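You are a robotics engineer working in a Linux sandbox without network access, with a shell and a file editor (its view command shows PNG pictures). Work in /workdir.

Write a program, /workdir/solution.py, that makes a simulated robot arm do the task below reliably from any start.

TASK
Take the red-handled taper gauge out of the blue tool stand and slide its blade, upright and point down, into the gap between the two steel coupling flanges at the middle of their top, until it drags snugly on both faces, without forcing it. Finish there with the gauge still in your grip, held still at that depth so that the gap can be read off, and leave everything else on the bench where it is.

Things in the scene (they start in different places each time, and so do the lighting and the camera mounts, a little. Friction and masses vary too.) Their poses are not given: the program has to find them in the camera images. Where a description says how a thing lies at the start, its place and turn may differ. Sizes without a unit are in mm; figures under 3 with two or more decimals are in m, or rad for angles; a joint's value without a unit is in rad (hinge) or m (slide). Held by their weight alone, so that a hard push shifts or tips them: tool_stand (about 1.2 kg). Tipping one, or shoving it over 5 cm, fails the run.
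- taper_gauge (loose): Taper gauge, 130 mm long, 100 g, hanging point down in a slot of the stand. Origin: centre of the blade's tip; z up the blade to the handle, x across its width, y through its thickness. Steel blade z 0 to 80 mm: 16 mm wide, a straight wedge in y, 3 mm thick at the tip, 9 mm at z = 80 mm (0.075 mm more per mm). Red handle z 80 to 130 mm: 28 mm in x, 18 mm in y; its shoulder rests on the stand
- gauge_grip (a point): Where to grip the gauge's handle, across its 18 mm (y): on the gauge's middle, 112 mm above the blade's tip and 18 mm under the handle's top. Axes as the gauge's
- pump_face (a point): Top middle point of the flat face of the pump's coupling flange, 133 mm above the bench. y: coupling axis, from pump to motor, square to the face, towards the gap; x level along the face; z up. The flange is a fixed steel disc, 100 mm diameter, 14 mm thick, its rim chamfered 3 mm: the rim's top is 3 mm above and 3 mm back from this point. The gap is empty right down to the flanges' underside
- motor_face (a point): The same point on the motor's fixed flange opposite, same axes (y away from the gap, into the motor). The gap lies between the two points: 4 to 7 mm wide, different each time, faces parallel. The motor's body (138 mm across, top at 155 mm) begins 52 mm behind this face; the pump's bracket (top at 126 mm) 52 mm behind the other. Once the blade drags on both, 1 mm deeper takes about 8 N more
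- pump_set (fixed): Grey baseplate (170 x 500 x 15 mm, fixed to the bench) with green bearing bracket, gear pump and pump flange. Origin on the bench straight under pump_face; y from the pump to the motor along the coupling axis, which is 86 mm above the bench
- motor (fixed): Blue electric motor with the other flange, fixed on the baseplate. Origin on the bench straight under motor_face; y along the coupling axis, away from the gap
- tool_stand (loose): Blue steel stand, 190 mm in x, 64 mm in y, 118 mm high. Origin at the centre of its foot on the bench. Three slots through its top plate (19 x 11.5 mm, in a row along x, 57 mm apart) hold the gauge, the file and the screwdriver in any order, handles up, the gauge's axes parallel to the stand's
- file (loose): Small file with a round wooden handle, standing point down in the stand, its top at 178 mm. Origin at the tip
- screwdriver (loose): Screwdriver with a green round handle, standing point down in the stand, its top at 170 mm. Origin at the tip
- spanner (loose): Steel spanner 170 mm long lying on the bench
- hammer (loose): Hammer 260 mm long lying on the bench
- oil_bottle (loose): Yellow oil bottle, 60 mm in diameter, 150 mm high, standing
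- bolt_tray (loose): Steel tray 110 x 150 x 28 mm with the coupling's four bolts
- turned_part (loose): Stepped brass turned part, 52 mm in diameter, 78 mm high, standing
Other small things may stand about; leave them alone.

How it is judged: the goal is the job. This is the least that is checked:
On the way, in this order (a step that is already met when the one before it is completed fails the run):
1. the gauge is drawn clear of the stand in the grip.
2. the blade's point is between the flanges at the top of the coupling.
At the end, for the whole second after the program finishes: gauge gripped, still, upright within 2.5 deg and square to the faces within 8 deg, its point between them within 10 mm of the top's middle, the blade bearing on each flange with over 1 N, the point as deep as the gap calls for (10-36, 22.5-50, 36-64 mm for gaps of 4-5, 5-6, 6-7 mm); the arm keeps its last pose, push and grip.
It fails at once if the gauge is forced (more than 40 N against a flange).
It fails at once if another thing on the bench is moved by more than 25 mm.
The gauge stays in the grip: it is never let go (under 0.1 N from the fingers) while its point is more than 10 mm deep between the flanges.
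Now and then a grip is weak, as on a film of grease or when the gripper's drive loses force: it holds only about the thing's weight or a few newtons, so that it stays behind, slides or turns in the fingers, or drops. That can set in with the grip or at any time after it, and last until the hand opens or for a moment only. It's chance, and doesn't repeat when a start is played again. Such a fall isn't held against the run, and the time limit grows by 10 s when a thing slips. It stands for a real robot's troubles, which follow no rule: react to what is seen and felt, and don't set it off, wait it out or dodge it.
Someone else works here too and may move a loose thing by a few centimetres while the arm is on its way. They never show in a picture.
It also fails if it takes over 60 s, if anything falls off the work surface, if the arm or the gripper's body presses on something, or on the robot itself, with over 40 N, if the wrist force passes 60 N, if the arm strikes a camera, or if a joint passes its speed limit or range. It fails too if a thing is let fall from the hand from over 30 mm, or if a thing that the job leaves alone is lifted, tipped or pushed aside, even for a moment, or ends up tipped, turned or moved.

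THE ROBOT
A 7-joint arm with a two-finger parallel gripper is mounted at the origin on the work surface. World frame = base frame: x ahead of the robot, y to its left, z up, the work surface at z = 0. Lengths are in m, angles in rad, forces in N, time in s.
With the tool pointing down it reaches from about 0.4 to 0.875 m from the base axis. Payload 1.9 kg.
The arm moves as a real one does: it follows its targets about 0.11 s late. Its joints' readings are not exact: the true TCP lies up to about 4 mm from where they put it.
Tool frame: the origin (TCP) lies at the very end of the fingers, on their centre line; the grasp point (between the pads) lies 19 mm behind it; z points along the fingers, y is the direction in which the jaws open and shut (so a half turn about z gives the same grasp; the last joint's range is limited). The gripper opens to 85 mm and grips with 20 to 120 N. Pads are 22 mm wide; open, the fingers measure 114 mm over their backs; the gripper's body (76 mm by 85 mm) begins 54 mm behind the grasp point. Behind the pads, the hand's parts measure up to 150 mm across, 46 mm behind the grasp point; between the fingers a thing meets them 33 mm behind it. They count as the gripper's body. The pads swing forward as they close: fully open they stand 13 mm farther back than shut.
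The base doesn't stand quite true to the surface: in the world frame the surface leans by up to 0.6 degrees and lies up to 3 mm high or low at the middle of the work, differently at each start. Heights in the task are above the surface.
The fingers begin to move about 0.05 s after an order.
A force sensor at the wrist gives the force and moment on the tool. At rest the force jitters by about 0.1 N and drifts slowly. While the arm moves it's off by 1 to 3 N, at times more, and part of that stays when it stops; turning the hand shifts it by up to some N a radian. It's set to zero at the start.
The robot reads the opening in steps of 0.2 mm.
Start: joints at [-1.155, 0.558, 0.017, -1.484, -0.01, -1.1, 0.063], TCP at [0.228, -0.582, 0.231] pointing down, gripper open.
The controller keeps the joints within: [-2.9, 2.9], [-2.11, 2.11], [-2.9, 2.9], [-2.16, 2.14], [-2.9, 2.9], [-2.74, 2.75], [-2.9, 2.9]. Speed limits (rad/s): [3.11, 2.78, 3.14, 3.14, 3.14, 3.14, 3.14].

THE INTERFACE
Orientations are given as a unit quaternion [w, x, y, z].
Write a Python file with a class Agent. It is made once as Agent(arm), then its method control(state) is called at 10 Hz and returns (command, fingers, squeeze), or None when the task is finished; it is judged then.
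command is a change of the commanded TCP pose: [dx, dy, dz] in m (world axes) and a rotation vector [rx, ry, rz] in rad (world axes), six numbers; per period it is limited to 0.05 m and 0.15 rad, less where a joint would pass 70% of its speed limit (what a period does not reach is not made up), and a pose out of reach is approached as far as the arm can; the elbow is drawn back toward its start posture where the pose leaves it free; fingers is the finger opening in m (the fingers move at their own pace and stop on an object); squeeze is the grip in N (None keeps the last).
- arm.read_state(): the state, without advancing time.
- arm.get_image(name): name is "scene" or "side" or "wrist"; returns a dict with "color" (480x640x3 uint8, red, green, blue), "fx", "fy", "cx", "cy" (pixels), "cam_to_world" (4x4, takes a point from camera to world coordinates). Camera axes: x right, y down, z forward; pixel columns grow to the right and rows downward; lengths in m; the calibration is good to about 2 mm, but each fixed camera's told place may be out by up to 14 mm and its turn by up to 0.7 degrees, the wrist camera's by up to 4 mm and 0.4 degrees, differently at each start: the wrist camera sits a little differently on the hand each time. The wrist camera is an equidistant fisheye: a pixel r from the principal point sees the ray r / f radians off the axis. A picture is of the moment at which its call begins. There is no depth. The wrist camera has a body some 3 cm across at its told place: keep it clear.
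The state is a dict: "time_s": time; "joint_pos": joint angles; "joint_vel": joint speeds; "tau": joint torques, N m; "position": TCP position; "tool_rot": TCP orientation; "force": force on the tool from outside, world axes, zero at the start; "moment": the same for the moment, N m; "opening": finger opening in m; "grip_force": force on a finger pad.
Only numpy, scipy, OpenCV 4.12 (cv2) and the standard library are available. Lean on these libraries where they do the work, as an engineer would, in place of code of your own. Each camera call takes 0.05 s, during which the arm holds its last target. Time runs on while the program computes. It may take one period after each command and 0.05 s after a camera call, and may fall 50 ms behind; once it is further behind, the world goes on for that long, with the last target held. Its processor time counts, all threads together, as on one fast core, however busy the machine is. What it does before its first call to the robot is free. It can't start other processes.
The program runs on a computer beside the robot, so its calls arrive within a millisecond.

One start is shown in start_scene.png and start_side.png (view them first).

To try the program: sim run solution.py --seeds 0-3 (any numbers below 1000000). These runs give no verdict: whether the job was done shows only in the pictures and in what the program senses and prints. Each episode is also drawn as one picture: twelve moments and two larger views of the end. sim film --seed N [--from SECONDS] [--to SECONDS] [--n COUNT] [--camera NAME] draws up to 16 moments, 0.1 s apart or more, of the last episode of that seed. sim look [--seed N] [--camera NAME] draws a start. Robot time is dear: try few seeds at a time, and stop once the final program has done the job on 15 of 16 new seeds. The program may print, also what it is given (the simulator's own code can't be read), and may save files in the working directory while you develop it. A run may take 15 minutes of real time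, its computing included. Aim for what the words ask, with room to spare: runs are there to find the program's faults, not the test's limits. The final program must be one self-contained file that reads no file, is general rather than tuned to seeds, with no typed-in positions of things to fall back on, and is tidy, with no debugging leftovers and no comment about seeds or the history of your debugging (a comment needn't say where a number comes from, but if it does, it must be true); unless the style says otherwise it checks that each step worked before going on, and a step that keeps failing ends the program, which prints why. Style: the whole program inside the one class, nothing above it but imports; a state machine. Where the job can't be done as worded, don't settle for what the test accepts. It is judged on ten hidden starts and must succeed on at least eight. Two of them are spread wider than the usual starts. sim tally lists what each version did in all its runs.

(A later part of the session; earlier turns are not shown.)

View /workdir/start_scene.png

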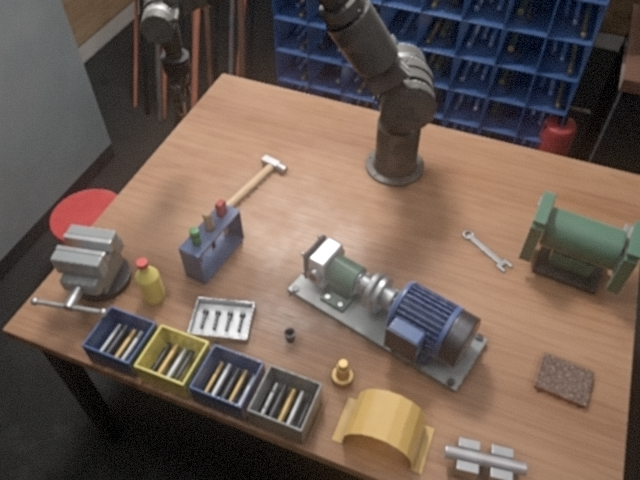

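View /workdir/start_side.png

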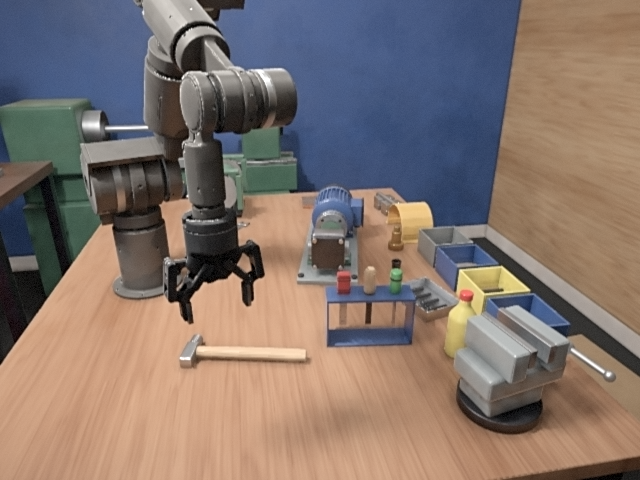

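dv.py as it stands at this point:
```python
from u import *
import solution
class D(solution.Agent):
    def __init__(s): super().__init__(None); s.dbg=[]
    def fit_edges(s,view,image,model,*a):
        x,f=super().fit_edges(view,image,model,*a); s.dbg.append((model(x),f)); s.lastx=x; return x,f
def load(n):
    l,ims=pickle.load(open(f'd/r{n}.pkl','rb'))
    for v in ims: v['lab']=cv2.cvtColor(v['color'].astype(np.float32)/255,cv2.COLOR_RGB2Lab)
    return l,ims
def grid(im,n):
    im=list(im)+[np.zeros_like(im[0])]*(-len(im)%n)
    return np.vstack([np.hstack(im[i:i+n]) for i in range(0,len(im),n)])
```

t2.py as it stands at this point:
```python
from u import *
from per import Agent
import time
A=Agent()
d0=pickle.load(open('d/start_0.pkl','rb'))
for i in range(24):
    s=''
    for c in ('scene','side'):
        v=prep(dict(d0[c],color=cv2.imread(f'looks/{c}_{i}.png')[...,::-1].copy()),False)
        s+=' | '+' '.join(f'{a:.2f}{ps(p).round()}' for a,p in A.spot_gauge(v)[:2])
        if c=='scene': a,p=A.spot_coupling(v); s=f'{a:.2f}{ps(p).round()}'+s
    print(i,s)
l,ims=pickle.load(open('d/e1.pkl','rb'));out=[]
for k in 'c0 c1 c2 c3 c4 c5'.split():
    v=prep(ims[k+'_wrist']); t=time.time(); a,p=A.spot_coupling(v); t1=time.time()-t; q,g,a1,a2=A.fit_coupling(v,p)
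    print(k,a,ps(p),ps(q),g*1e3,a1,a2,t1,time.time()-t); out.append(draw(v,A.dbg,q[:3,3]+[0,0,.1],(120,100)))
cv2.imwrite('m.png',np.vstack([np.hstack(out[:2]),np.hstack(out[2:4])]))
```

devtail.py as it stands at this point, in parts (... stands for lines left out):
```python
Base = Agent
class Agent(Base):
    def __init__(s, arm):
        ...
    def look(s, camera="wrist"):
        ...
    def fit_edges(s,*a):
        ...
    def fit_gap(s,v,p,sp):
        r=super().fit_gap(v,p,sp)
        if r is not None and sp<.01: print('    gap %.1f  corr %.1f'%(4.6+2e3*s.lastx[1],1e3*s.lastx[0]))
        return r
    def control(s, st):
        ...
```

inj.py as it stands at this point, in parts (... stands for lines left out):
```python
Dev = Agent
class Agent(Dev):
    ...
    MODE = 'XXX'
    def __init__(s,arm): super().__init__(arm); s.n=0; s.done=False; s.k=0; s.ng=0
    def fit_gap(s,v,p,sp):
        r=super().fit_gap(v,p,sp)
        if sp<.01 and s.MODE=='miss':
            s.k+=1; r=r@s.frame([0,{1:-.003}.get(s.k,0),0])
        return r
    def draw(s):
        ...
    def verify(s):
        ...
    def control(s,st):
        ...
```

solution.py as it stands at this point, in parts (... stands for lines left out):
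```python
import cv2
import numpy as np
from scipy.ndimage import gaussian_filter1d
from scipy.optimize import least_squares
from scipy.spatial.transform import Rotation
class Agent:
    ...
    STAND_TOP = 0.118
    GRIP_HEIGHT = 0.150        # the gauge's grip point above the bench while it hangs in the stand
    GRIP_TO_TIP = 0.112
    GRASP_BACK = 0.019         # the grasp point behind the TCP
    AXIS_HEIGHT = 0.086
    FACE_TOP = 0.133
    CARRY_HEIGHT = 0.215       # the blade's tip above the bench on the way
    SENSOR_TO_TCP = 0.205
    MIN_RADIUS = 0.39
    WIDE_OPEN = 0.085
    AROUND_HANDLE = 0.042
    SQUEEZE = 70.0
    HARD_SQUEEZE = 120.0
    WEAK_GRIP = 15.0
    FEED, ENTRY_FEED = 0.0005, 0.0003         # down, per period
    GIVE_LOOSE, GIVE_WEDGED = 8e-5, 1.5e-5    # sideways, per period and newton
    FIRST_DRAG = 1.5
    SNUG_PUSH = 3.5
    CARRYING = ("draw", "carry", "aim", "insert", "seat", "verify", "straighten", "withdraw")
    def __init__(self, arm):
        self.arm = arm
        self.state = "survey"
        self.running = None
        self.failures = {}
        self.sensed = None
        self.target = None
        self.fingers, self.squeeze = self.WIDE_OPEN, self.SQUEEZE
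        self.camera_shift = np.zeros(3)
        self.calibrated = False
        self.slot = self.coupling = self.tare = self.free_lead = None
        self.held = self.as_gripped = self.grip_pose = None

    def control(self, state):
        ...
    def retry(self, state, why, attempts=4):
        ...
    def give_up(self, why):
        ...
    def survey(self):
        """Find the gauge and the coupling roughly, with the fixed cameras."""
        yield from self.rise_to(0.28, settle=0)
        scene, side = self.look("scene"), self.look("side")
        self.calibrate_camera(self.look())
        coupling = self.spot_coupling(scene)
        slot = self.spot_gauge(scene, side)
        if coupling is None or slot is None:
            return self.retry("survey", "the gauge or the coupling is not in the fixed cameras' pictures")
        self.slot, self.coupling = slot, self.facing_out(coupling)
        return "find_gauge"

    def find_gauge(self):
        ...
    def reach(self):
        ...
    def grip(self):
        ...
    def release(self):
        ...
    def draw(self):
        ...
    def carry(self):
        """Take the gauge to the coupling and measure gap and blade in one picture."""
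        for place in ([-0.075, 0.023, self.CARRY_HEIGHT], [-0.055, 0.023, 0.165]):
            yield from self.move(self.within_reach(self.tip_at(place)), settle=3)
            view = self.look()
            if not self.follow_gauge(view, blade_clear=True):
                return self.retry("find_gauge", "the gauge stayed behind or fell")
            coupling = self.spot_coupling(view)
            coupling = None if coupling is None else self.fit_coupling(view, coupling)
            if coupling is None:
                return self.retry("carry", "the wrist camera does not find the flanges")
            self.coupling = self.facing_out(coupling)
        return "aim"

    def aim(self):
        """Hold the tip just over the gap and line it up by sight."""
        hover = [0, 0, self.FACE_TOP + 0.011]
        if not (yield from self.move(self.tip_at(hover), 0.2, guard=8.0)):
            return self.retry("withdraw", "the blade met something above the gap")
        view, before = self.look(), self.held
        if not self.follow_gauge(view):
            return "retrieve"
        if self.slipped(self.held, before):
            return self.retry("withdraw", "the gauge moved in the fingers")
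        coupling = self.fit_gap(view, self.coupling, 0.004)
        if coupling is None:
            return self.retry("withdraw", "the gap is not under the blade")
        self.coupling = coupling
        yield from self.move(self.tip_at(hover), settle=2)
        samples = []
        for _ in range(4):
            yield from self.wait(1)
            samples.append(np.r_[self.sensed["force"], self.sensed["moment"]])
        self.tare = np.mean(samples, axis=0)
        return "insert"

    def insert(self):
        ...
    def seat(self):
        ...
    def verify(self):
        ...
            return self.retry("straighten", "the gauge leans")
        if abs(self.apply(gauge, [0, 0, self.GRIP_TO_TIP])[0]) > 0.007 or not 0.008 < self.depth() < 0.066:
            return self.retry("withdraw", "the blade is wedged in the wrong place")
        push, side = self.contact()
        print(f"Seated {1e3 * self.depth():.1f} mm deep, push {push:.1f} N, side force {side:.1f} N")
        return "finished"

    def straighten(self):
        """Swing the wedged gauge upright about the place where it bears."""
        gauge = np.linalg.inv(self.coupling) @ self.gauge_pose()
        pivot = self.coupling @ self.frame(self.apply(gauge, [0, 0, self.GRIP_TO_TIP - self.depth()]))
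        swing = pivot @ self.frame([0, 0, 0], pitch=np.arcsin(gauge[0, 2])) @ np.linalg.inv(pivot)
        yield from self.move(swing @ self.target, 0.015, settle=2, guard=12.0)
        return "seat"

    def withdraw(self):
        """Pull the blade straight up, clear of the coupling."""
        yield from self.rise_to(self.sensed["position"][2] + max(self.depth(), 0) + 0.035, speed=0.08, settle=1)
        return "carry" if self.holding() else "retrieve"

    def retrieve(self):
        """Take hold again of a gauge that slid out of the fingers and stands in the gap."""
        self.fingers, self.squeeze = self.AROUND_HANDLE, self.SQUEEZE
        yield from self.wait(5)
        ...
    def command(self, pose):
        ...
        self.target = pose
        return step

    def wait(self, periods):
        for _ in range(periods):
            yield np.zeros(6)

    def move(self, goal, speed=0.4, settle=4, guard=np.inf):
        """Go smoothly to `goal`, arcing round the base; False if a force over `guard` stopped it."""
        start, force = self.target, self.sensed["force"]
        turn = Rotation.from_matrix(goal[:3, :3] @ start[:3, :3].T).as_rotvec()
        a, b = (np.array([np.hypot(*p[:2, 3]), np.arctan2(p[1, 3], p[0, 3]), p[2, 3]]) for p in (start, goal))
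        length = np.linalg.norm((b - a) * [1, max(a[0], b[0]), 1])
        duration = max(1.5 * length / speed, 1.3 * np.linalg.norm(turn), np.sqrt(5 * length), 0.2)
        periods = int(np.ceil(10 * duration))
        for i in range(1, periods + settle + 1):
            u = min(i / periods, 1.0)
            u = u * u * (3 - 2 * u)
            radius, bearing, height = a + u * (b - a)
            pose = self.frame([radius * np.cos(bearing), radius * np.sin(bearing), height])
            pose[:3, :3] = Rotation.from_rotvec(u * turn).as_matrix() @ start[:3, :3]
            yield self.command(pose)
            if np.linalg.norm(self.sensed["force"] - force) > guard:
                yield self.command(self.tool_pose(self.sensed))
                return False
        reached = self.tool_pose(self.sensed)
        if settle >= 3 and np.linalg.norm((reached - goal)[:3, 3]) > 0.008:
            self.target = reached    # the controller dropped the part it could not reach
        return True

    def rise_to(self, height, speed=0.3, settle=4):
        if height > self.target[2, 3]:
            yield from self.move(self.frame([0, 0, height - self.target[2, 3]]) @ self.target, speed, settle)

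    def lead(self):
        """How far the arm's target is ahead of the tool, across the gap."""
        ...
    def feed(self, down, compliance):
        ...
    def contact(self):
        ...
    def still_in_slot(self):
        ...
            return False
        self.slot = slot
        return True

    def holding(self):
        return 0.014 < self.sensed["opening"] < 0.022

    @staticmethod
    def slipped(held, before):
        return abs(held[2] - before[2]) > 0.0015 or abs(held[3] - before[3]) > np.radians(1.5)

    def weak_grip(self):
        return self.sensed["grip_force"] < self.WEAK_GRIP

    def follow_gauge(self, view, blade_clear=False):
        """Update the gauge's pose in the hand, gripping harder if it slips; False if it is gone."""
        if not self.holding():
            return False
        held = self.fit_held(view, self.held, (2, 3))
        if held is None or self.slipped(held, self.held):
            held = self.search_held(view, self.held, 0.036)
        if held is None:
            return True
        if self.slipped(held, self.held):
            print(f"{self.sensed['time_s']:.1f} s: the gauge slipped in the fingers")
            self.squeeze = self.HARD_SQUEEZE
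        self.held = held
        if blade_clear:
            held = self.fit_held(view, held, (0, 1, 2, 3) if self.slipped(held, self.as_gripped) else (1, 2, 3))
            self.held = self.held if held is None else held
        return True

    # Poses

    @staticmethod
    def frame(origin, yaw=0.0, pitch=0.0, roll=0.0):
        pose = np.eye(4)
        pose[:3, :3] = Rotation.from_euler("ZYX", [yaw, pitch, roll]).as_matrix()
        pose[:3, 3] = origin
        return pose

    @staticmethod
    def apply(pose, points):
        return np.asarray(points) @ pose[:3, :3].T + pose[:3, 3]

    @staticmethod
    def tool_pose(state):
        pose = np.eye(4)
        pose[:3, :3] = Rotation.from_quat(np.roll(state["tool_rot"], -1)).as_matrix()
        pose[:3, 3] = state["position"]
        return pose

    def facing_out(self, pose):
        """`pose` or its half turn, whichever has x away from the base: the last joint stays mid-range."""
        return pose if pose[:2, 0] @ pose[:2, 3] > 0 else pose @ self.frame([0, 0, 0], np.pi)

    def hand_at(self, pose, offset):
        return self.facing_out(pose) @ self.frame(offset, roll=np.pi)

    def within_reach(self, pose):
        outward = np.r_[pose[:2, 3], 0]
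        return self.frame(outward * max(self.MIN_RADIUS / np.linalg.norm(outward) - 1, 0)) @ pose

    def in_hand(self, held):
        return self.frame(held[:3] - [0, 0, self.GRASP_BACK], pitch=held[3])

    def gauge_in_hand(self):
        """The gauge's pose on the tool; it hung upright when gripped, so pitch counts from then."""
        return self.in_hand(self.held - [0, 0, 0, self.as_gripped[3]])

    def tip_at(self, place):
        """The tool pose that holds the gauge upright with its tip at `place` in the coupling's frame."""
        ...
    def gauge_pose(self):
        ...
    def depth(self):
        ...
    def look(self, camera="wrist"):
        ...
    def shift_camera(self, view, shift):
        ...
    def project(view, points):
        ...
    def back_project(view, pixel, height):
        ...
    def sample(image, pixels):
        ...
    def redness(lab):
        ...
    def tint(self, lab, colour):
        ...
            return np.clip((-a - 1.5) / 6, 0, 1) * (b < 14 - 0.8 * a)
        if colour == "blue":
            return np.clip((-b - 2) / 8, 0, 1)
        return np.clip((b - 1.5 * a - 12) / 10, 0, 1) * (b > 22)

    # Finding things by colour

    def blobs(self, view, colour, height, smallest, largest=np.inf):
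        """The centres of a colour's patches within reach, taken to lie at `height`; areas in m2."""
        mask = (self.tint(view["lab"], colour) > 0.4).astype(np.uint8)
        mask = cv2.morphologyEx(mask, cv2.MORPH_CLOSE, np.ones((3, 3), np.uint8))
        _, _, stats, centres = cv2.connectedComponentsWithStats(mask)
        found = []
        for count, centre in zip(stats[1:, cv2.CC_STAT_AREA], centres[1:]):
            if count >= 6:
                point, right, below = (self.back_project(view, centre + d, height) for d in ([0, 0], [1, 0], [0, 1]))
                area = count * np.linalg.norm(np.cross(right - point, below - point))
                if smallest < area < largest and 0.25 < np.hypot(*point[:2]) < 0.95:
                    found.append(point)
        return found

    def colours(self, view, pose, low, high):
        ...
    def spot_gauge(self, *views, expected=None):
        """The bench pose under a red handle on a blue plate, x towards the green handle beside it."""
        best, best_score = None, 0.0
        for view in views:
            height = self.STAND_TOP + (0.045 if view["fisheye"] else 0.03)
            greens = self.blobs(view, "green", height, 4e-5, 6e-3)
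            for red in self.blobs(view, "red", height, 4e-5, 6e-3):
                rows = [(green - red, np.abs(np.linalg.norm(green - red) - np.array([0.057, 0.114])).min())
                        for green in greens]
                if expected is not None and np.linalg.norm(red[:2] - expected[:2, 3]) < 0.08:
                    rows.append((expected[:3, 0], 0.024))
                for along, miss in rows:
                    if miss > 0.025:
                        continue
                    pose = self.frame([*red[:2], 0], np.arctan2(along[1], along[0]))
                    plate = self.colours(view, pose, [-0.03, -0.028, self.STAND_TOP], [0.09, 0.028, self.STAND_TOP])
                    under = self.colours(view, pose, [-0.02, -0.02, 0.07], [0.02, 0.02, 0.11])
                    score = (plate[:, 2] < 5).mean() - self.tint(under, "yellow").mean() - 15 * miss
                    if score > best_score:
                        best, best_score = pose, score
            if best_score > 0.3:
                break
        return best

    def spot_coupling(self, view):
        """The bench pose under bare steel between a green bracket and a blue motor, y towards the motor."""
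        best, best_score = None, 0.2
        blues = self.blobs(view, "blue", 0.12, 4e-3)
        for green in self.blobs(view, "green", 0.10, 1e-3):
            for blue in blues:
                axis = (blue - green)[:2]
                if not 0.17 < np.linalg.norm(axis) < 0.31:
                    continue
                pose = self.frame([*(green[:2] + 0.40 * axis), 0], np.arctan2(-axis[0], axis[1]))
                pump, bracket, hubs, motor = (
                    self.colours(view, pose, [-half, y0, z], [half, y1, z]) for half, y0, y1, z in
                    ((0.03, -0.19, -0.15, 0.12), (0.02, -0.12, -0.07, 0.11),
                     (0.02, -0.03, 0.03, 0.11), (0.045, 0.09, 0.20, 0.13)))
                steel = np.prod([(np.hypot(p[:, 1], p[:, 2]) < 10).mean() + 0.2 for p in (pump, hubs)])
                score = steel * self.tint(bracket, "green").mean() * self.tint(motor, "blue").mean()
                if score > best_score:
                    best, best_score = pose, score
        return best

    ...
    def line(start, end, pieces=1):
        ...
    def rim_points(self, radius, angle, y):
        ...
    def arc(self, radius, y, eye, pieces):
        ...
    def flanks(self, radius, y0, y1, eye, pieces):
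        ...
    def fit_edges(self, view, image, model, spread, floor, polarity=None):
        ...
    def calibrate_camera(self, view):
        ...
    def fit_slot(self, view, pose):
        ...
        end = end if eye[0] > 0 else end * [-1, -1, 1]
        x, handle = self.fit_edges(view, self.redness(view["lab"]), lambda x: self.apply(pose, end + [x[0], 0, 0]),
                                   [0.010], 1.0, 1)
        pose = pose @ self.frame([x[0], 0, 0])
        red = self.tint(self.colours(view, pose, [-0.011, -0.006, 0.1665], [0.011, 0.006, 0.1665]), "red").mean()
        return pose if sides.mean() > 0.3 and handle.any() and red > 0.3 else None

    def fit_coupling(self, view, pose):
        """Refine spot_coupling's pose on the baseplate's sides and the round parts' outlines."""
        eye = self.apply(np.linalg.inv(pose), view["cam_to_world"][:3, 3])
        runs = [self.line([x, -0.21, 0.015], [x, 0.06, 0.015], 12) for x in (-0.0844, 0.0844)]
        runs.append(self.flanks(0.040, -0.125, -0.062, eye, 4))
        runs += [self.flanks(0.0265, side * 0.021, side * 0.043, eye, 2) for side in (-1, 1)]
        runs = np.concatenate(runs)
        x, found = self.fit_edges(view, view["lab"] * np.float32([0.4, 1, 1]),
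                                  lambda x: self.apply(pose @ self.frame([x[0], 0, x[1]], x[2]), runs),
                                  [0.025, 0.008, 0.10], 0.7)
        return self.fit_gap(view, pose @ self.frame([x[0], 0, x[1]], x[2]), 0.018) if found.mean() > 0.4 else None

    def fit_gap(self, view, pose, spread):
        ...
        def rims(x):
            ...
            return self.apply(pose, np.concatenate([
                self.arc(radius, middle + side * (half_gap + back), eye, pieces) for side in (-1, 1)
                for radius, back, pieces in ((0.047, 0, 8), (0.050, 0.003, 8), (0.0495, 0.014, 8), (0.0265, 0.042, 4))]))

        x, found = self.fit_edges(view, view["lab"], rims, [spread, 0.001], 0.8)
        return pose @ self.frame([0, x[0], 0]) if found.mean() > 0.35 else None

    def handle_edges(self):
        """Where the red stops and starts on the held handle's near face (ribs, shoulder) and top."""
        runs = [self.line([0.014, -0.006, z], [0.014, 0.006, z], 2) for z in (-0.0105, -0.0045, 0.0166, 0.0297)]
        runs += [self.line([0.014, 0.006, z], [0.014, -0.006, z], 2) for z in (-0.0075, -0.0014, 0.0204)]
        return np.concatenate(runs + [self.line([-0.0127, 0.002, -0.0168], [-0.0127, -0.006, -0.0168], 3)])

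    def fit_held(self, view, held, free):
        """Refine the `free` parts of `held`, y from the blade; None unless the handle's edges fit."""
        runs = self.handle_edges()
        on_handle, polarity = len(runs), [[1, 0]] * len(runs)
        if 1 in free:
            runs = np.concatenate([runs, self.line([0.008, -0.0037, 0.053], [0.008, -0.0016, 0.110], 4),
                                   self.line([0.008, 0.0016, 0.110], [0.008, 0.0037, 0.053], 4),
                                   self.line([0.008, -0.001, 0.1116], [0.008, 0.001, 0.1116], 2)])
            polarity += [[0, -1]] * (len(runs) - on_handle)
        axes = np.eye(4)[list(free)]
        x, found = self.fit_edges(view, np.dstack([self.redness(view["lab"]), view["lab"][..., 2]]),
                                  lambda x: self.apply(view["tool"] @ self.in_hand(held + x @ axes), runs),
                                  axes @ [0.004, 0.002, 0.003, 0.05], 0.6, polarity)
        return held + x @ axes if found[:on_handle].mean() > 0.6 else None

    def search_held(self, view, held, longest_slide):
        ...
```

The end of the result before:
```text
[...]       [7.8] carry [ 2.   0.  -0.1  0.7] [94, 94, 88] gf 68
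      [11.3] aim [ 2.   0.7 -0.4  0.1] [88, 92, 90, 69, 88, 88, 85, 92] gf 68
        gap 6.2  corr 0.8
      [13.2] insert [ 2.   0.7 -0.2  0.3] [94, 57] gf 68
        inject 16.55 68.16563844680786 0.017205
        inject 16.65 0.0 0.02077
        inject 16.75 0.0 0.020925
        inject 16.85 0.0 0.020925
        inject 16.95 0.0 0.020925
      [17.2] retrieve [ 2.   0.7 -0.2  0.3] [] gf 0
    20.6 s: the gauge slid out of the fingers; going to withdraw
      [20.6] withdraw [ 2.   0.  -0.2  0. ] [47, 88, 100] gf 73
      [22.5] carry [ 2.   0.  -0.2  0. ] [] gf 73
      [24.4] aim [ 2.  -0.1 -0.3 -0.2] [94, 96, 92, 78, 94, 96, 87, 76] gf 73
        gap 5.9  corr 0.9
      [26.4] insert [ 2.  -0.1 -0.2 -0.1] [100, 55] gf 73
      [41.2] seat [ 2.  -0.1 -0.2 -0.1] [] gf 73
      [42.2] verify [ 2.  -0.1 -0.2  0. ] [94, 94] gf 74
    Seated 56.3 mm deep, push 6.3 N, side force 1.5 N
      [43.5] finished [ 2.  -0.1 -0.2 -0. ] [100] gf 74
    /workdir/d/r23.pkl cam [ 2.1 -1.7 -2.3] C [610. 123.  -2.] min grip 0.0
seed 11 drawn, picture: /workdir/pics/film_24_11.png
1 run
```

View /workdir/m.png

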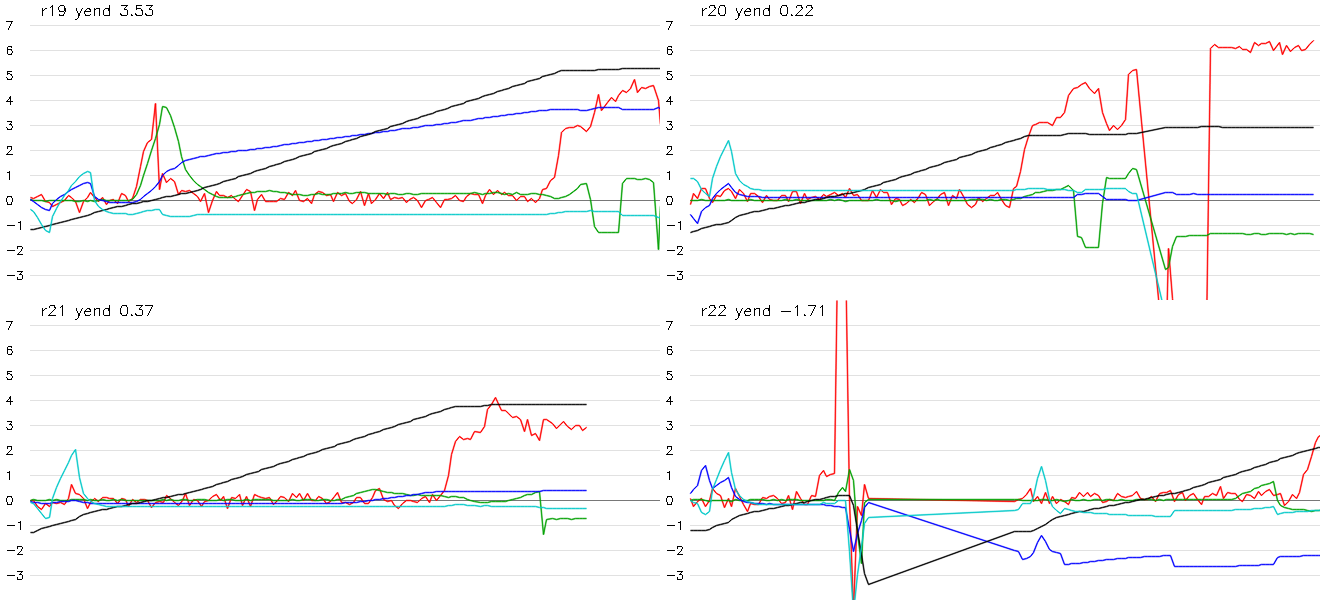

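```bash
cd /workdir; python3 - <<'E'
s=open('solution.py').read()
def rep(a,b):
    global s
    assert a in s, a
    s=s.replace(a,b)
def between(a,b,new):
    global s
    i=s.index(a); j=s.index(b,i); s=s[:i]+new+s[j:]
between("    def straighten","    def withdraw",'''    def straighten(self):
        """Back the blade off the faces, then swing it upright about its tip."""
        yield from self.rise_to(self.target[2, 3] + 0.007, speed=0.02, settle=2)
        if not self.follow_gauge(self.look()):
            return "retrieve"
        gauge = np.linalg.inv(self.coupling) @ self.gauge_pose()
        pivot = self.coupling @ self.frame(self.apply(gauge, [0, 0, self.GRIP_TO_TIP]))
        swing = pivot @ self.frame([0, 0, 0], pitch=np.arcsin(gauge[0, 2])) @ np.linalg.inv(pivot)
        yield from self.move(swing @ self.target, 0.015, settle=2, guard=8.0)
        return "insert"

''')
between("    def facing_out","    def within_reach",'''    def hand_at(self, pose, offset):
        """The tool pointing down at `offset` from `pose` or from its half turn.

        Of the two, the one facing away from the base keeps the last joint mid-range; near a tie the
        hand keeps the way it faces.
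        """
        preferred = pose[:2, 3] / np.linalg.norm(pose[:2, 3]) + 0.4 * self.target[:2, 0]
        half_turn = self.frame([0, 0, 0], np.pi if pose[:2, 0] @ preferred < 0 else 0.0)
        return pose @ half_turn @ self.frame(offset, roll=np.pi)

''')
rep("self.coupling = self.facing_out(coupling)\n        return \"aim\"","self.coupling = coupling\n        return \"aim\"")
between("        coupling = self.spot_coupling(scene)",'        return "find_gauge"','''        slot, coupling = self.spot_gauge(scene, side), self.spot_coupling(scene)
        self.coupling = self.coupling if coupling is None else coupling
        if slot is None or self.coupling is None:
            return self.retry("survey", "the fixed cameras do not show the gauge in its stand and the coupling")
        self.slot = slot
''')
between("    def move(self","    def rise_to",'''    def glide(self, goal, speed):
        """Poses, one a period, easing from the target to `goal` in an arc round the base."""
        start = self.target
        turn = Rotation.from_matrix(goal[:3, :3] @ start[:3, :3].T).as_rotvec()
        a, b = (np.array([np.hypot(*p[:2, 3]), np.arctan2(p[1, 3], p[0, 3]), p[2, 3]]) for p in (start, goal))
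        length = np.linalg.norm((b - a) * [1, max(a[0], b[0]), 1])
        duration = max(1.5 * length / speed, 1.3 * np.linalg.norm(turn), np.sqrt(5 * length), 0.2)
        poses = []
        for u in np.linspace(0, 1, int(np.ceil(10 * duration)) + 1)[1:]:
            share = u * u * (3 - 2 * u)
            radius, bearing, height = a + share * (b - a)
            poses.append(self.frame([radius * np.cos(bearing), radius * np.sin(bearing), height]))
            poses[-1][:3, :3] = Rotation.from_rotvec(share * turn).as_matrix() @ start[:3, :3]
        return poses

    def move(self, goal, speed=0.4, settle=4, guard=np.inf):
        """Go to `goal` and rest there `settle` periods; False if a force over `guard` stopped the arm."""
        force = self.sensed["force"]
        for _ in range(2):
            for pose in self.glide(goal, speed) + [goal] * settle:
                yield self.command(pose)
                if np.linalg.norm(self.sensed["force"] - force) > guard:
                    yield self.command(self.tool_pose(self.sensed))
                    return False
            if settle < 3 or self.on_target():
                break
            yield from self.wait(5)
            if self.on_target():
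                break
            self.target = self.tool_pose(self.sensed)    # the controller dropped what it could not reach
        return True

    def on_target(self):
        error = np.linalg.inv(self.target) @ self.tool_pose(self.sensed)
        return np.linalg.norm(error[:3, 3]) < 0.0035 and Rotation.from_matrix(error[:3, :3]).magnitude() < 0.012

''')
rep("[0.004, 0.002, 0.003, 0.05]","[0.004, 0.003, 0.003, 0.05]")
open('solution.py','w').write(s)
E
for s in $(seq 24 99); do echo $s; done | xargs -P1 -I{} sh -c 'for c in scene side; do p=$(sim look --seed {} --camera $c | cut -d" " -f2); mv $p looks/${c}_{}.png; done'
cat > t2.py <<'E'
from dv import *
A=D(); d0=pickle.load(open('d/start_0.pkl','rb')); G=[];Cs=[]
for i in range(100):
    v=[prep(dict(d0[c],color=cv2.imread(f'looks/{c}_{i}.png')[...,::-1].copy()),False) for c in('scene','side')]
    g=[A.spot_gauge(x) for x in v]; c=A.spot_coupling(v[0]); b=A.spot_gauge(*v)
    if c is None or g[0] is None or g[1] is None or np.linalg.norm((g[0]-g[1])[:2,3])>.08 or (g[0][:2,0]@g[1][:2,0])<.9: print(i,[None if x is None else ps(x).round() for x in g+[b,c]])
    if b is not None: G.append(ps(b)); 
    if c is not None: Cs.append(ps(c))
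G=np.array(G);Cs=np.array(Cs);G[:,3]=(G[:,3]+90)%180-90
print(np.percentile(G,[0,5,95,100],axis=0),np.percentile(Cs,[0,5,95,100],axis=0))
E
python3 t2.py
```

```text
0 [array([ 526., -329.,    0., -169.]), array([ 535., -338.,    0.,  162.]), array([ 526., -329.,    0., -169.]), array([570.,  89.,   0.,  14.])]
16 [array([ 536., -239.,    0., -175.]), None, array([ 536., -239.,    0., -175.]), array([571., 106.,   0.,  16.])]
29 [array([ 464., -323.,    0.,  165.]), array([ 465., -349.,    0., -167.]), array([ 464., -323.,    0.,  165.]), array([648., 121.,   0.,   9.])]
41 [array([ 580., -330.,    0., -101.]), array([ 517., -407.,    0.,  -10.]), array([ 580., -330.,    0., -101.]), array([594., 121.,   0.,  15.])]
61 [array([ 744., -248.,    0., -163.]), array([ 540., -277.,    0.,   -4.]), array([ 744., -248.,    0., -163.]), array([500., 191.,   0.,  12.])]
66 [array([ 351., -257.,    0.,  175.]), array([ 376., -287.,    0., -149.]), array([ 351., -257.,    0.,  175.]), array([618., 151.,   0.,   8.])]
71 [array([ 387., -214.,    0.,    9.]), array([ 429., -260.,    0.,  -21.]), array([ 387., -214.,    0.,    9.]), array([515., 136.,   0.,   6.])]
[[ 315.12  -493.04     0.     -20.02 ]
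 [ 342.52  -426.93     0.     -15.563]
 [ 587.115 -199.543    0.      16.359]
 [ 744.34  -175.96     0.      79.27 ]] [[433.01  -45.46    0.    -17.45 ]
 [460.36   19.02    0.    -10.737]
 [641.833 228.736   0.     16.198]
 [662.04  242.96    0.     18.46 ]]
```

```bash
cd /workdir; python3 - <<'E'
from dv import *
A=D(); d0=pickle.load(open('d/start_0.pkl','rb')); out=[]
for i in (41,61,16):
  for c,sl in (('scene',np.s_[150:330,130:330]),('side',np.s_[200:380,260:460])):
    v=prep(dict(d0[c],color=cv2.imread(f'looks/{c}_{i}.png')[...,::-1].copy()),False)
    m=np.dstack([A.tint(v['lab'],k) for k in('blue','green','red')])
    out.append(cv2.resize(np.hstack([v['color'][sl][...,::-1],(255*m[sl]).astype(np.uint8)]),None,fx=2.5,fy=2.5,interpolation=cv2.INTER_CUBIC))
cv2.imwrite('m.png',grid(out,2))
E
```

View /workdir/m.png

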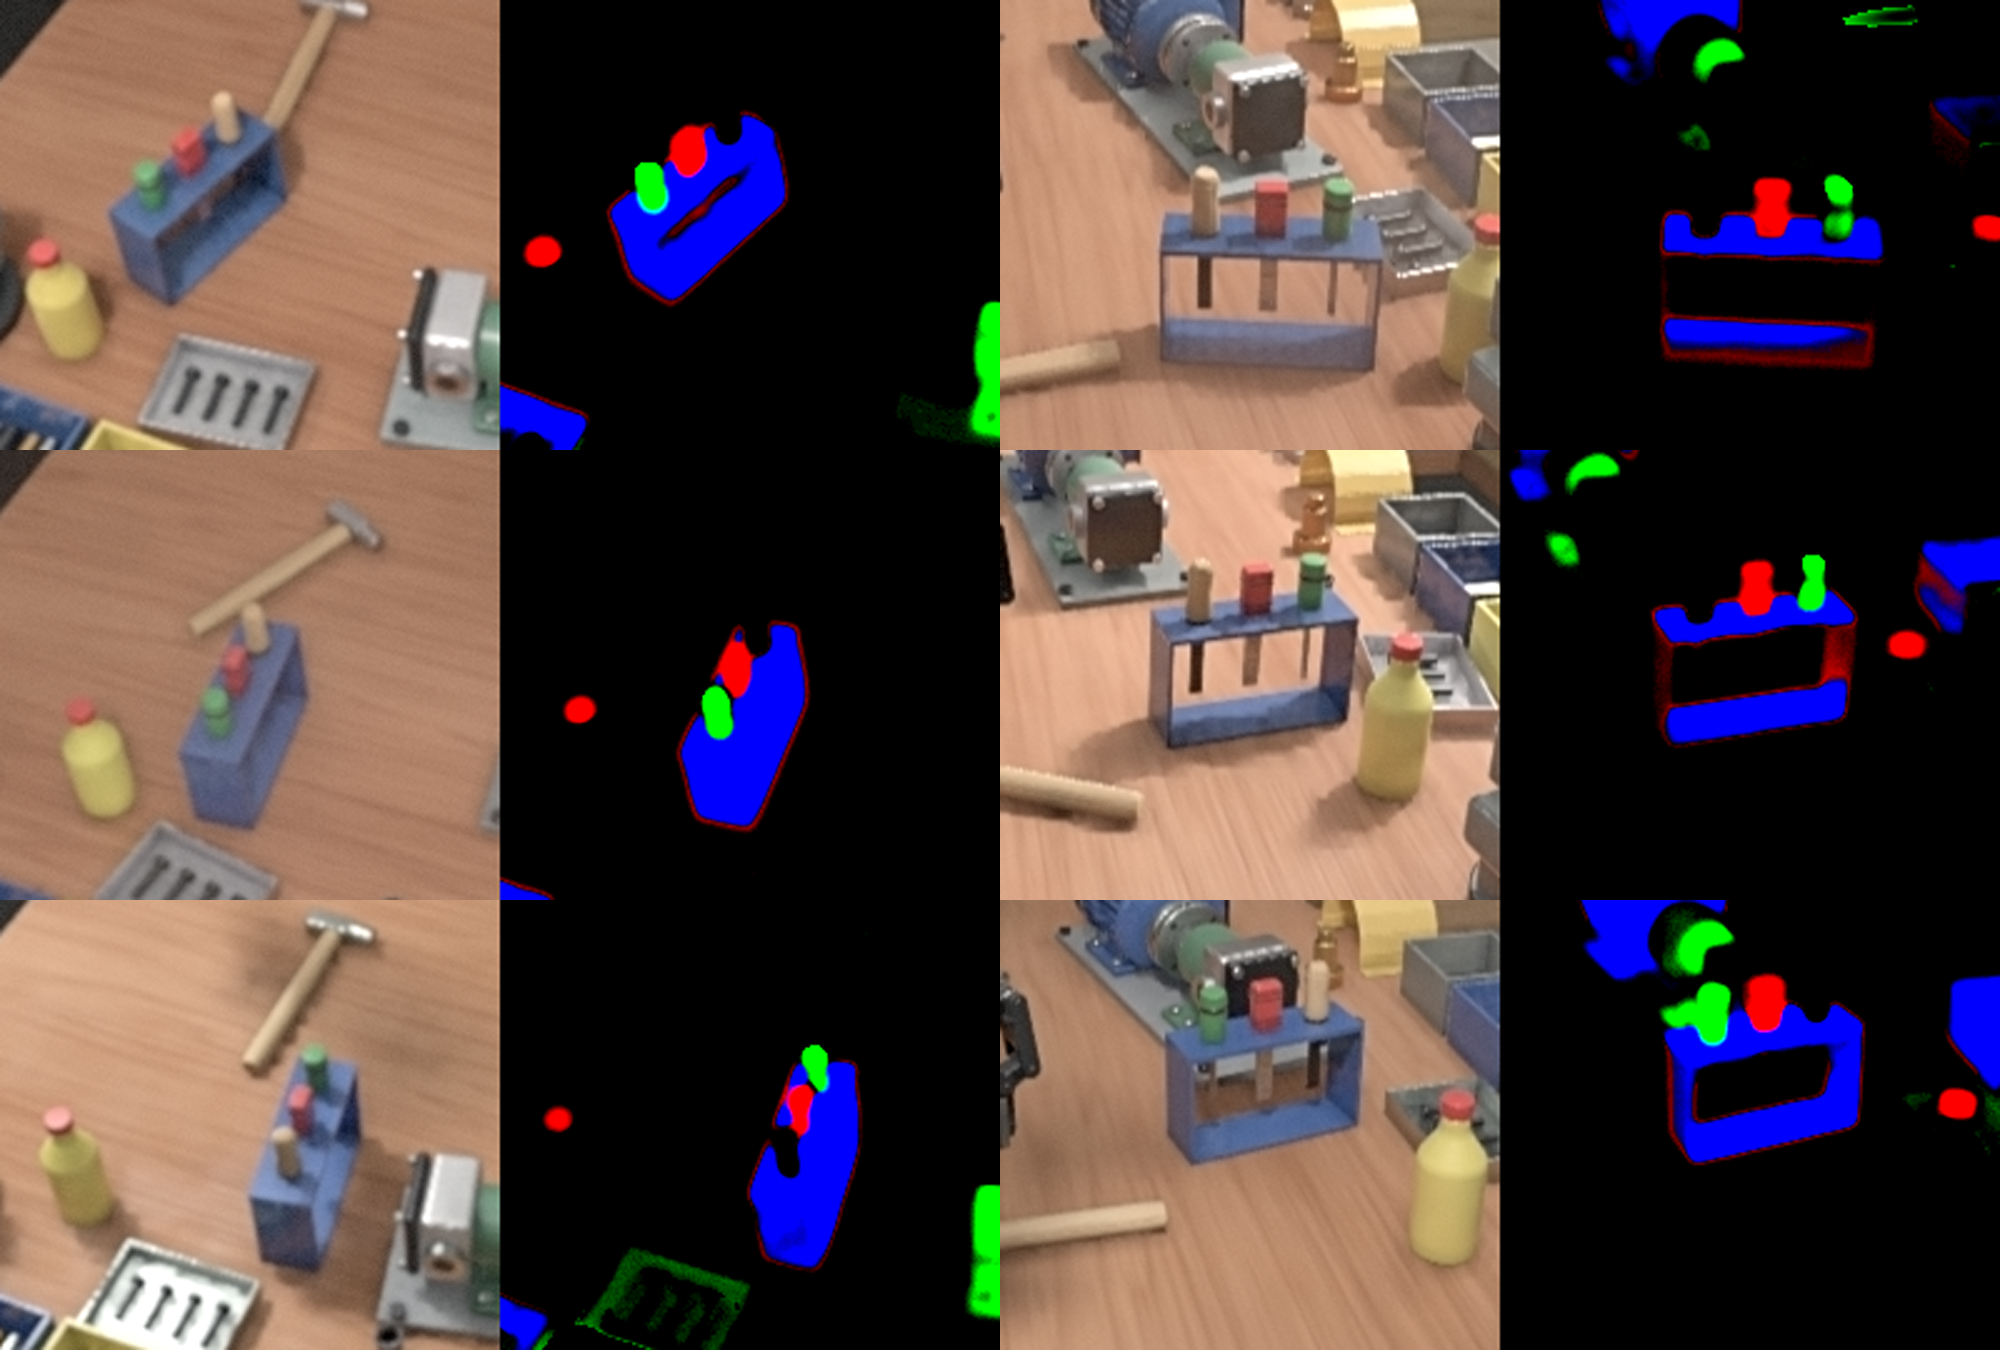

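```bash
cd /workdir; python3 - <<'E'
s=open('solution.py').read()
def rep(a,b):
    global s
    assert a in s, a
    s=s.replace(a,b)
rep('''        mask = cv2.morphologyEx(mask, cv2.MORPH_CLOSE, np.ones((3, 3), np.uint8))
''','''        # Where blue paint meets wood there is a thin reddish fringe; other colours tend to break up.
        mask = cv2.morphologyEx(mask, cv2.MORPH_OPEN if colour == "red" else cv2.MORPH_CLOSE, np.ones((3, 3), np.uint8))
''')
rep('''                    score = (plate[:, 2] < 5).mean() - self.tint(under, "yellow").mean() - 15 * miss
''','''                    handle = self.colours(view, pose, [-0.005, -0.005, height], [0.005, 0.005, height])
                    score = ((plate[:, 2] < 5).mean() - self.tint(under, "yellow").mean() - 15 * miss
                             + np.clip(self.redness(handle).mean() / 25, 0, 1) - 0.7)
''')
rep("if best_score > 0.3:\n                break","if best_score > 0.5:\n                break")
rep('''        slot, coupling = self.spot_gauge(scene, side), self.spot_coupling(scene)
''','''        self.surveys += 1
        slot = self.spot_gauge(scene, side) if self.surveys % 2 else self.spot_gauge(side, scene)
        coupling = self.spot_coupling(scene)
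''')
rep("        self.failures = {}\n","        self.failures = {}\n        self.surveys = 0\n")
open('solution.py','w').write(s)
E
python3 t2.py; cat > t11.py <<'E'
from dv import *
import glob
A=D()
for f in sorted(glob.glob('d/r*.pkl')):
    n=int(f[3:-4]); l,ims=load(n)
    v=[v for v in ims if v['state']=='find_gauge'][0]; p=A.spot_gauge(v,expected=v['slot']); p2=A.spot_gauge(v); q=A.fit_slot(v,p)
    s=[x for x in ims if x['state']=='survey']; g=[A.spot_gauge(x) for x in s[:2]]; c=A.spot_coupling(s[0]); C=ims[-1]['coupling']
    print(n,p2 is not None,[None if x is None else ps(np.linalg.inv(q)@x).round()[[0,1,3]] for x in [p]+g],ps(np.linalg.inv(C)@c).round()[[0,1,3]])
E
python3 t11.py
```

```text
0 [array([ 526., -328.,    0., -168.]), array([ 535., -339.,    0.,  162.]), array([ 526., -328.,    0., -168.]), array([570.,  89.,   0.,  14.])]
16 [array([ 537., -237.,    0., -174.]), None, array([ 537., -237.,    0., -174.]), array([571., 106.,   0.,  16.])]
29 [array([ 464., -323.,    0.,  165.]), array([ 465., -350.,    0., -169.]), array([ 464., -323.,    0.,  165.]), array([648., 121.,   0.,   9.])]
66 [array([ 351., -257.,    0.,  175.]), array([ 376., -283.,    0., -146.]), array([ 351., -257.,    0.,  175.]), array([618., 151.,   0.,   8.])]
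71 [array([ 387., -214.,    0.,    8.]), array([ 429., -260.,    0.,  -20.]), array([ 387., -214.,    0.,    8.]), array([515., 136.,   0.,   6.])]
89 [array([ 379., -350.,    0.,   -1.]), array([ 378., -321.,    0.,  -28.]), array([ 379., -350.,    0.,   -1.]), array([556., 107.,   0., -10.])]
[[ 314.63  -492.9      0.     -19.8  ]
 [ 338.445 -432.457    0.     -15.593]
 [ 577.769 -199.514    0.      16.283]
 [ 628.82  -175.74     0.      17.58 ]] [[433.01  -45.46    0.    -17.45 ]
 [460.36   19.02    0.    -10.737]
 [641.833 228.736   0.     16.198]
 [662.04  242.96    0.     18.46 ]]
10 True [array([-0.,  1., -1.]), array([15., -8., -2.]), array([ 5., -9.,  1.])] [-0.  0. -0.]
11 True [array([-1.,  0., -1.]), array([ -7., -12.,  -3.]), array([ -7., -19., -39.])] [14. 13. -4.]
12 True [array([-1.,  0.,  0.]), array([-17.,   6.,   1.]), array([ 2., 27., -2.])] [53. -6.  4.]
13 True [array([-0., -0., -1.]), array([  1., -15.,  -2.]), array([16.,  6.,  2.])] [32. 12.  6.]
14 True [array([-1.,  0., -0.]), array([ 1., 15., -2.]), array([ -8., -11.,  -6.])] [ 28. -11.   4.]
15 True [array([ 3., -0., -0.]), array([9., 1., 3.]), array([-11.,   8.,  -4.])] [ 0. -0.  0.]
16 True [array([ 0.,  0., -0.]), array([-3.,  5.,  2.]), array([ -0., -11.,  14.])] [32.  7.  5.]
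17 True [array([-0., -0., -1.]), array([  0., -13.,  -2.]), array([15.,  8.,  2.])] [33. 10.  6.]
18 True [array([-0.,  0., -1.]), array([14., -9., -2.]), array([  4., -10.,   1.])] [19. 16.  4.]
19 True [array([-0.,  0., -1.]), array([14., -9., -2.]), array([  4., -10.,   1.])] [19. 19.  4.]
20 True [array([ 3., -0., -0.]), array([9., 1., 3.]), array([-11.,   8.,  -4.])] [44.  4.  4.]
21 True [array([-1.,  0., -0.]), array([-12., -14.,   0.]), array([ 8., 12.,  3.])] [41. 14.  6.]
22 True [array([-1.,  1.,  1.]), array([-10., -12.,  -3.]), array([ 0., 24.,  4.])] [37. 17.  5.]
23 True [array([-1.,  0.,  0.]), array([ 3., 16., -2.]), array([-6., -9., -6.])] [ 28. -11.   3.]
5 False [array([ 0., -0., -1.]), array([-27., -11.,  -1.]), array([-4., -3.,  3.])] [1. 1. 1.]
6 True [array([-2.,  0., -1.]), array([-13.,  -2.,  -5.]), array([-5., 18., -1.])] [47.  0.  5.]
7 True [array([-1.,  0.,  0.]), array([-15.,   4.,  -1.]), array([ -8., -16.,  -0.])] [40.  1.  5.]
8 False [array([ 1., -1.,  2.]), array([-10., -12.,   2.]), array([-7., 11., -0.])] [34. -9.  6.]
9 True [array([ 2., -0., -0.]), array([-27., -12.,  -1.]), array([-4., -4.,  2.])] [ -1. -11.  -4.]
```

```bash
cd /workdir; cat > t12.py <<'E'
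from dv import *
import glob
A=D(); rng=np.random.default_rng(0); E=[];bad=0;S=[]
for f in sorted(glob.glob('d/r*.pkl')):
    n=int(f[3:-4]); l,ims=load(n)
    for v in [v for v in ims if v['state']=='carry'][:2]:
        p=A.spot_coupling(v)
        if p is None: print(n,'nospot'); continue
        q=A.fit_coupling(v,p); S.append(ps(np.linalg.inv(q)@p))
        for k in range(12):
            g=rng.choice([.55,1,1.45]); c=np.clip(v['color']*g*rng.uniform(.95,1.05,3)+rng.normal(0,3,v['color'].shape),0,255).astype(np.uint8)
            w=prep(dict(v,color=c)); p=A.spot_coupling(w)
            r=None if p is None else A.fit_coupling(w,p@A.frame([*rng.uniform(-.005,.005,2),0],rng.uniform(-.02,.02)))
            e=None if r is None else ps(np.linalg.inv(q)@r)
            if e is None or abs(e[1])>1 or abs(e[0])>3 or abs(e[3])>.5: print(n,g,p is None,e); bad+=1
            else: E.append(e)
print(bad,len(E),np.std(E,0),np.abs(E).max(0)); print(np.percentile(S,[0,50,100],axis=0))
E
python3 t12.py
```

```text
11 1.45 False [ -0.49 -10.33   0.25   0.09]
11 1.0 False None
11 1.45 False [ -0.29 -21.14   0.13   0.08]
11 1.0 False None
11 0.55 False [-1.26  0.95 -1.03  0.58]
11 1.45 False [-1.05 -9.33 -0.51  0.56]
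11 1.0 False None
11 1.45 True None
12 1.0 False [ -0.51 -11.31  -1.45   0.32]
12 1.45 False [ -45.37 -183.02   -6.72  157.55]
12 1.0 False [ -0.21 -11.38  -0.04   0.02]
12 1.45 False [ -0.19 -12.97   0.01   0.05]
12 0.55 False [ -13.54 -185.54   -0.23  150.43]
12 0.55 False [ -0.17 -11.44   0.05   0.12]
12 0.55 False [-0.46 -9.95  0.05  0.19]
12 1.0 False [ -18.1  -190.68   -0.92  150.17]
13 1.0 True None
13 1.45 True None
13 1.0 False [ -0.32 -11.49  -0.4    0.05]
14 1.45 True None
14 1.45 True None
14 1.45 False [-0.04  9.92 -0.23 -0.01]
14 1.45 False [ -0.07 -10.8    0.4   -0.02]
15 1.0 False [ -0.01 -39.59  -0.49   0.05]
15 0.55 False [  0.03 -39.59  -0.56   0.06]
15 1.0 False [  0.02 -39.82  -0.98   0.01]
16 1.0 True None
16 1.0 False [ -0.22 -11.42   0.09   0.11]
16 1.45 False [-0.07 11.79  0.11 -0.02]
16 1.0 False [ -0.19 -11.29  -0.31   0.1 ]
17 1.45 False [  -0.43 -193.81    1.11  179.79]
18 1.45 False [-0.11 11.25  0.04  0.06]
18 1.45 False [-0.09 12.02  0.18  0.06]
18 1.0 False [ -0.22 -11.13  -0.01   0.06]
18 1.45 False [-0.13 12.1   0.1   0.08]
18 1.45 False [  -0.04 -128.83    0.14  179.99]
18 1.0 False [   0.16 -184.35   -0.16 -179.92]
19 1.45 False [-0.11 11.65  0.18  0.06]
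19 1.45 False [-0.02 11.08  0.18 -0.02]
19 1.45 False [  -0.01 -130.48    0.26 -180.  ]
19 1.0 False [ -0.05 -11.15   0.01  -0.07]
20 1.0 False [  -0.55 -182.93    0.7   179.73]
20 1.45 False [  -5.45 -192.31   -7.9   177.24]
20 1.0 False [-0.02 44.24 -0.07 -0.05]
20 0.55 False [  0.11 -45.03  -0.23  -0.17]
20 1.45 True None
21 1.45 False [  -9.78 -189.95    7.67  170.15]
21 1.45 False [   1.63 -193.66    0.44  169.43]
21 1.45 False [  0.13 -10.66  -0.17  -0.05]
22 1.0 False None
22 0.55 False None
23 1.0 True None
23 1.0 True None
23 0.55 False [ -0.21 -11.03  -0.43   0.07]
23 1.45 True None
23 1.0 True None
6 1.45 True None
6 1.0 True None
6 1.45 True None
6 1.0 True None
6 1.0 True None
6 1.45 True None
7 1.45 False None
7 1.0 True None
7 1.0 False None
7 1.45 False [-0.14 11.53 -0.1   0.02]
7 1.0 False [  35.51 -178.09   -3.35 -149.23]
7 1.45 False [-0.02 11.32  0.73  0.08]
7 1.45 False [ -0.18 -45.4    0.05   0.07]
7 1.45 True None
7 1.0 False None
7 0.55 False [  43.61 -136.44    2.47 -145.05]
8 1.45 True None
8 1.45 False [ -0.23 -45.68  -0.37   0.06]
8 1.0 True None
8 1.0 True None
9 0.55 True None
9 1.45 True None
9 0.55 True None
9 1.45 False [ -0.64 -22.02   0.7    0.18]
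9 1.45 False [ -0.27 -21.83   0.96   0.12]
81 315 [0.165 0.103 0.436 0.075] [1.01 0.53 2.19 0.39]
[[ 4.17 -8.32 -2.32 -3.09]
 [ 8.98 -6.61  0.56 -2.44]
 [13.02 -4.64  4.47 -0.9 ]]
```

```bash
cd /workdir; python3 - <<'E'
s=open('solution.py').read()
def rep(a,b):
    global s
    assert a in s, a
    s=s.replace(a,b)
def between(a,b,new):
    global s
    i=s.index(a); j=s.index(b,i); s=s[:i]+new+s[j:]
between("        best, best_score = None, 0.2\n","            for blue in blues",'''        view = self.without_cast(view)
        best, best_score = None, 0.2
        blues = self.blobs(view, "blue", 0.10, 4e-3)
        for green in self.blobs(view, "green", 0.08, 1e-3):
''')
rep("green[:2] + 0.40 * axis","green[:2] + 0.43 * axis")
rep('''    def blobs(self''','''    @staticmethod
    def without_cast(view):
        """The view with the light's colour cast, as shown by the grey things in it, taken out."""
        lab = view["lab"]
        pixels = lab[::4, ::4].reshape(-1, 3)
        pixels = pixels[(pixels[:, 0] > 30) & (pixels[:, 0] < 85)]
        cast = np.zeros(3)
        for radius in (9, 5, 3):
            shade = pixels - (pixels[:, :1] + 16) * cast
            grey = pixels[np.hypot(shade[:, 1], shade[:, 2]) < radius]
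            if len(grey) > 100:
                cast[1:] = np.median(grey[:, 1:] / (grey[:, :1] + 16), axis=0)
        return dict(view, lab=lab - (lab[..., :1] + 16) * cast.astype(np.float32))

    def blobs(self''')
between("    def fit_coupling","    def handle_edges",'''    def find_coupling(self, view):
        """The coupling's pose from a wrist picture, fitted from its colours and from where it was; or None."""
        guesses = [self.coupling]
        spotted = self.spot_coupling(view)
        if spotted is not None and spotted[:3, 1] @ self.coupling[:3, 1] > 0.9:
            guesses.append(spotted)
        pose, quality = max((self.fit_coupling(view, guess) for guess in guesses), key=lambda fit: fit[1])
        return pose if quality > 0.5 else None

    def fit_coupling(self, view, pose):
        """Refine `pose` on the baseplate's sides, then on the flanges; also returns the share of edges found."""
        eye = self.apply(np.linalg.inv(pose), view["cam_to_world"][:3, 3])
        runs = [self.line([x, -0.21, 0.015], [x, 0.06, 0.015], 12) for x in (-0.0844, 0.0844)]
        runs.append(self.flanks(0.040, -0.125, -0.062, eye, 4))
        runs += [self.flanks(0.0265, side * 0.021, side * 0.043, eye, 2) for side in (-1, 1)]
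        runs = np.concatenate(runs)
        level = self.frame([0, 0, -pose[2, 3]]) @ pose
        x, found = self.fit_edges(view, view["lab"] * np.float32([0.4, 1, 1]),
                                  lambda x: self.apply(level @ self.frame([x[0], 0, x[1]], x[2]), runs),
                                  [0.025, 0.008, 0.10], 0.7)
        pose, rims = self.fit_gap(view, level @ self.frame([x[0], 0, x[1]], x[2]), 0.035)
        return pose, min(found.mean(), rims)

    def fit_gap(self, view, pose, spread):
        """Slide `pose` along the axis onto the middle of the gap; also returns the share of edges found."""
        eye = self.apply(np.linalg.inv(pose), view["cam_to_world"][:3, 3])

        def rims(x):
            middle, half_gap = x[0], 0.0023 + x[1]
            return self.apply(pose, np.concatenate([
                self.arc(radius, middle + side * (half_gap + back), eye, pieces) for side in (-1, 1)
                for radius, back, pieces in ((0.047, 0, 8), (0.050, 0.003, 8), (0.0495, 0.014, 8), (0.0265, 0.042, 4))]))

        x, found = self.fit_edges(view, view["lab"], rims, [spread, 0.001], 0.8)
        return pose @ self.frame([0, x[0], 0]), found.mean()

''')
rep('''            coupling = self.spot_coupling(view)
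            coupling = None if coupling is None else self.fit_coupling(view, coupling)
''','''            coupling = self.find_coupling(view)
''')
rep('''        coupling = self.fit_gap(view, self.coupling, 0.004)
        if coupling is None:
''','''        coupling, quality = self.fit_gap(view, self.coupling, 0.004)
        if quality < 0.35:
''')
open('solution.py','w').write(s)
s=open('devtail.py').read()
rep("if r is not None and sp<.01","if sp<.01")
open('devtail.py','w').write(s)
s=open('inj.py').read()
rep("r=r@s.frame([0,{1:-.003}.get(s.k,0),0])","r=(r[0]@s.frame([0,{1:-.003}.get(s.k,0),0]),r[1])")
open('inj.py','w').write(s)
E
cat > t12.py <<'E'
from dv import *
import glob
A=D(); rng=np.random.default_rng(0); E=[];bad=0;S=[];SS=[];Q=[];AL=[]
for f in sorted(glob.glob('d/r*.pkl')):
    n=int(f[3:-4]); l,ims=load(n); cs=[v for v in ims if v['state']=='carry'][:2]
    if not cs or n==15: continue
    s0=A.spot_coupling(ims[0]); SS.append(ps(np.linalg.inv(ims[-1]['coupling'])@s0))
    for j,v in enumerate(cs):
        p=A.spot_coupling(v); A.dbg=[]; q,ql=A.fit_coupling(v,p); S.append(ps(np.linalg.inv(q)@p)); Q.append([d[1].mean() for d in A.dbg])
        AL.append(max(A.fit_gap(v,q@A.frame([0,d,0]),.003)[1] for d in(-.022,-.017,-.011,.011,.017,.022)))
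        for k in range(12):
            g=rng.choice([.55,1,1.45]); c=np.clip(v['color']*g*rng.uniform(.95,1.05,3)+rng.normal(0,3,v['color'].shape),0,255).astype(np.uint8)
            w=prep(dict(v,color=c)); A.coupling=s0 if j==0 else q@A.frame([.002,.002,0])
            r=A.find_coupling(w)
            e=None if r is None else ps(np.linalg.inv(q)@r)
            if e is None or abs(e[1])>1 or abs(e[0])>3 or abs(e[3])>.5: print(n,j,g,e); bad+=1
            else: E.append(e)
print(bad,len(E),np.std(E,0),np.abs(E).max(0)); 
for x in (S,SS,Q,AL): print(np.percentile(x,[0,50,100],axis=0))
E
python3 t12.py; python3 t2.py
```

```text
0 384 [0.218 0.062 0.83  0.075] [1.36 0.3  4.94 0.42]
[[ 4.44  -1.54  -3.91  -3.09 ]
 [ 7.525  0.165  0.62  -2.47 ]
 [11.13   1.75   3.77  -0.88 ]]
[[-15.22  -10.87   -2.04   -4.   ]
 [ 17.8     7.095   0.795   4.635]
 [ 38.83   20.84    3.67    5.9  ]]
[[0.6   0.589]
 [0.9   0.768]
 [0.95  0.929]]
[0.411 0.536 0.732]
0 [array([ 526., -328.,    0., -168.]), array([ 535., -339.,    0.,  162.]), array([ 526., -328.,    0., -168.]), array([543.,  90.,   0.,   9.])]
16 [array([ 537., -237.,    0., -174.]), None, array([ 537., -237.,    0., -174.]), array([555., 110.,   0.,  16.])]
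29 [array([ 464., -323.,    0.,  165.]), array([ 465., -350.,    0., -169.]), array([ 464., -323.,    0.,  165.]), array([634., 126.,   0.,   9.])]
66 [array([ 351., -257.,    0.,  175.]), array([ 376., -283.,    0., -146.]), array([ 351., -257.,    0.,  175.]), array([604., 157.,   0.,   8.])]
71 [array([ 387., -214.,    0.,    8.]), array([ 429., -260.,    0.,  -20.]), array([ 387., -214.,    0.,    8.]), array([500., 141.,   0.,   6.])]
89 [array([ 379., -350.,    0.,   -1.]), array([ 378., -321.,    0.,  -28.]), array([ 379., -350.,    0.,   -1.]), array([543., 111.,   0., -11.])]
[[ 314.63  -492.9      0.     -19.8  ]
 [ 338.445 -432.457    0.     -15.593]
 [ 577.769 -199.514    0.      16.283]
 [ 628.82  -175.74     0.      17.58 ]] [[417.85  -43.62    0.    -17.49 ]
 [444.701  22.57    0.    -10.588]
 [627.497 234.928   0.     16.311]
 [648.5   249.54    0.     18.79 ]]
```

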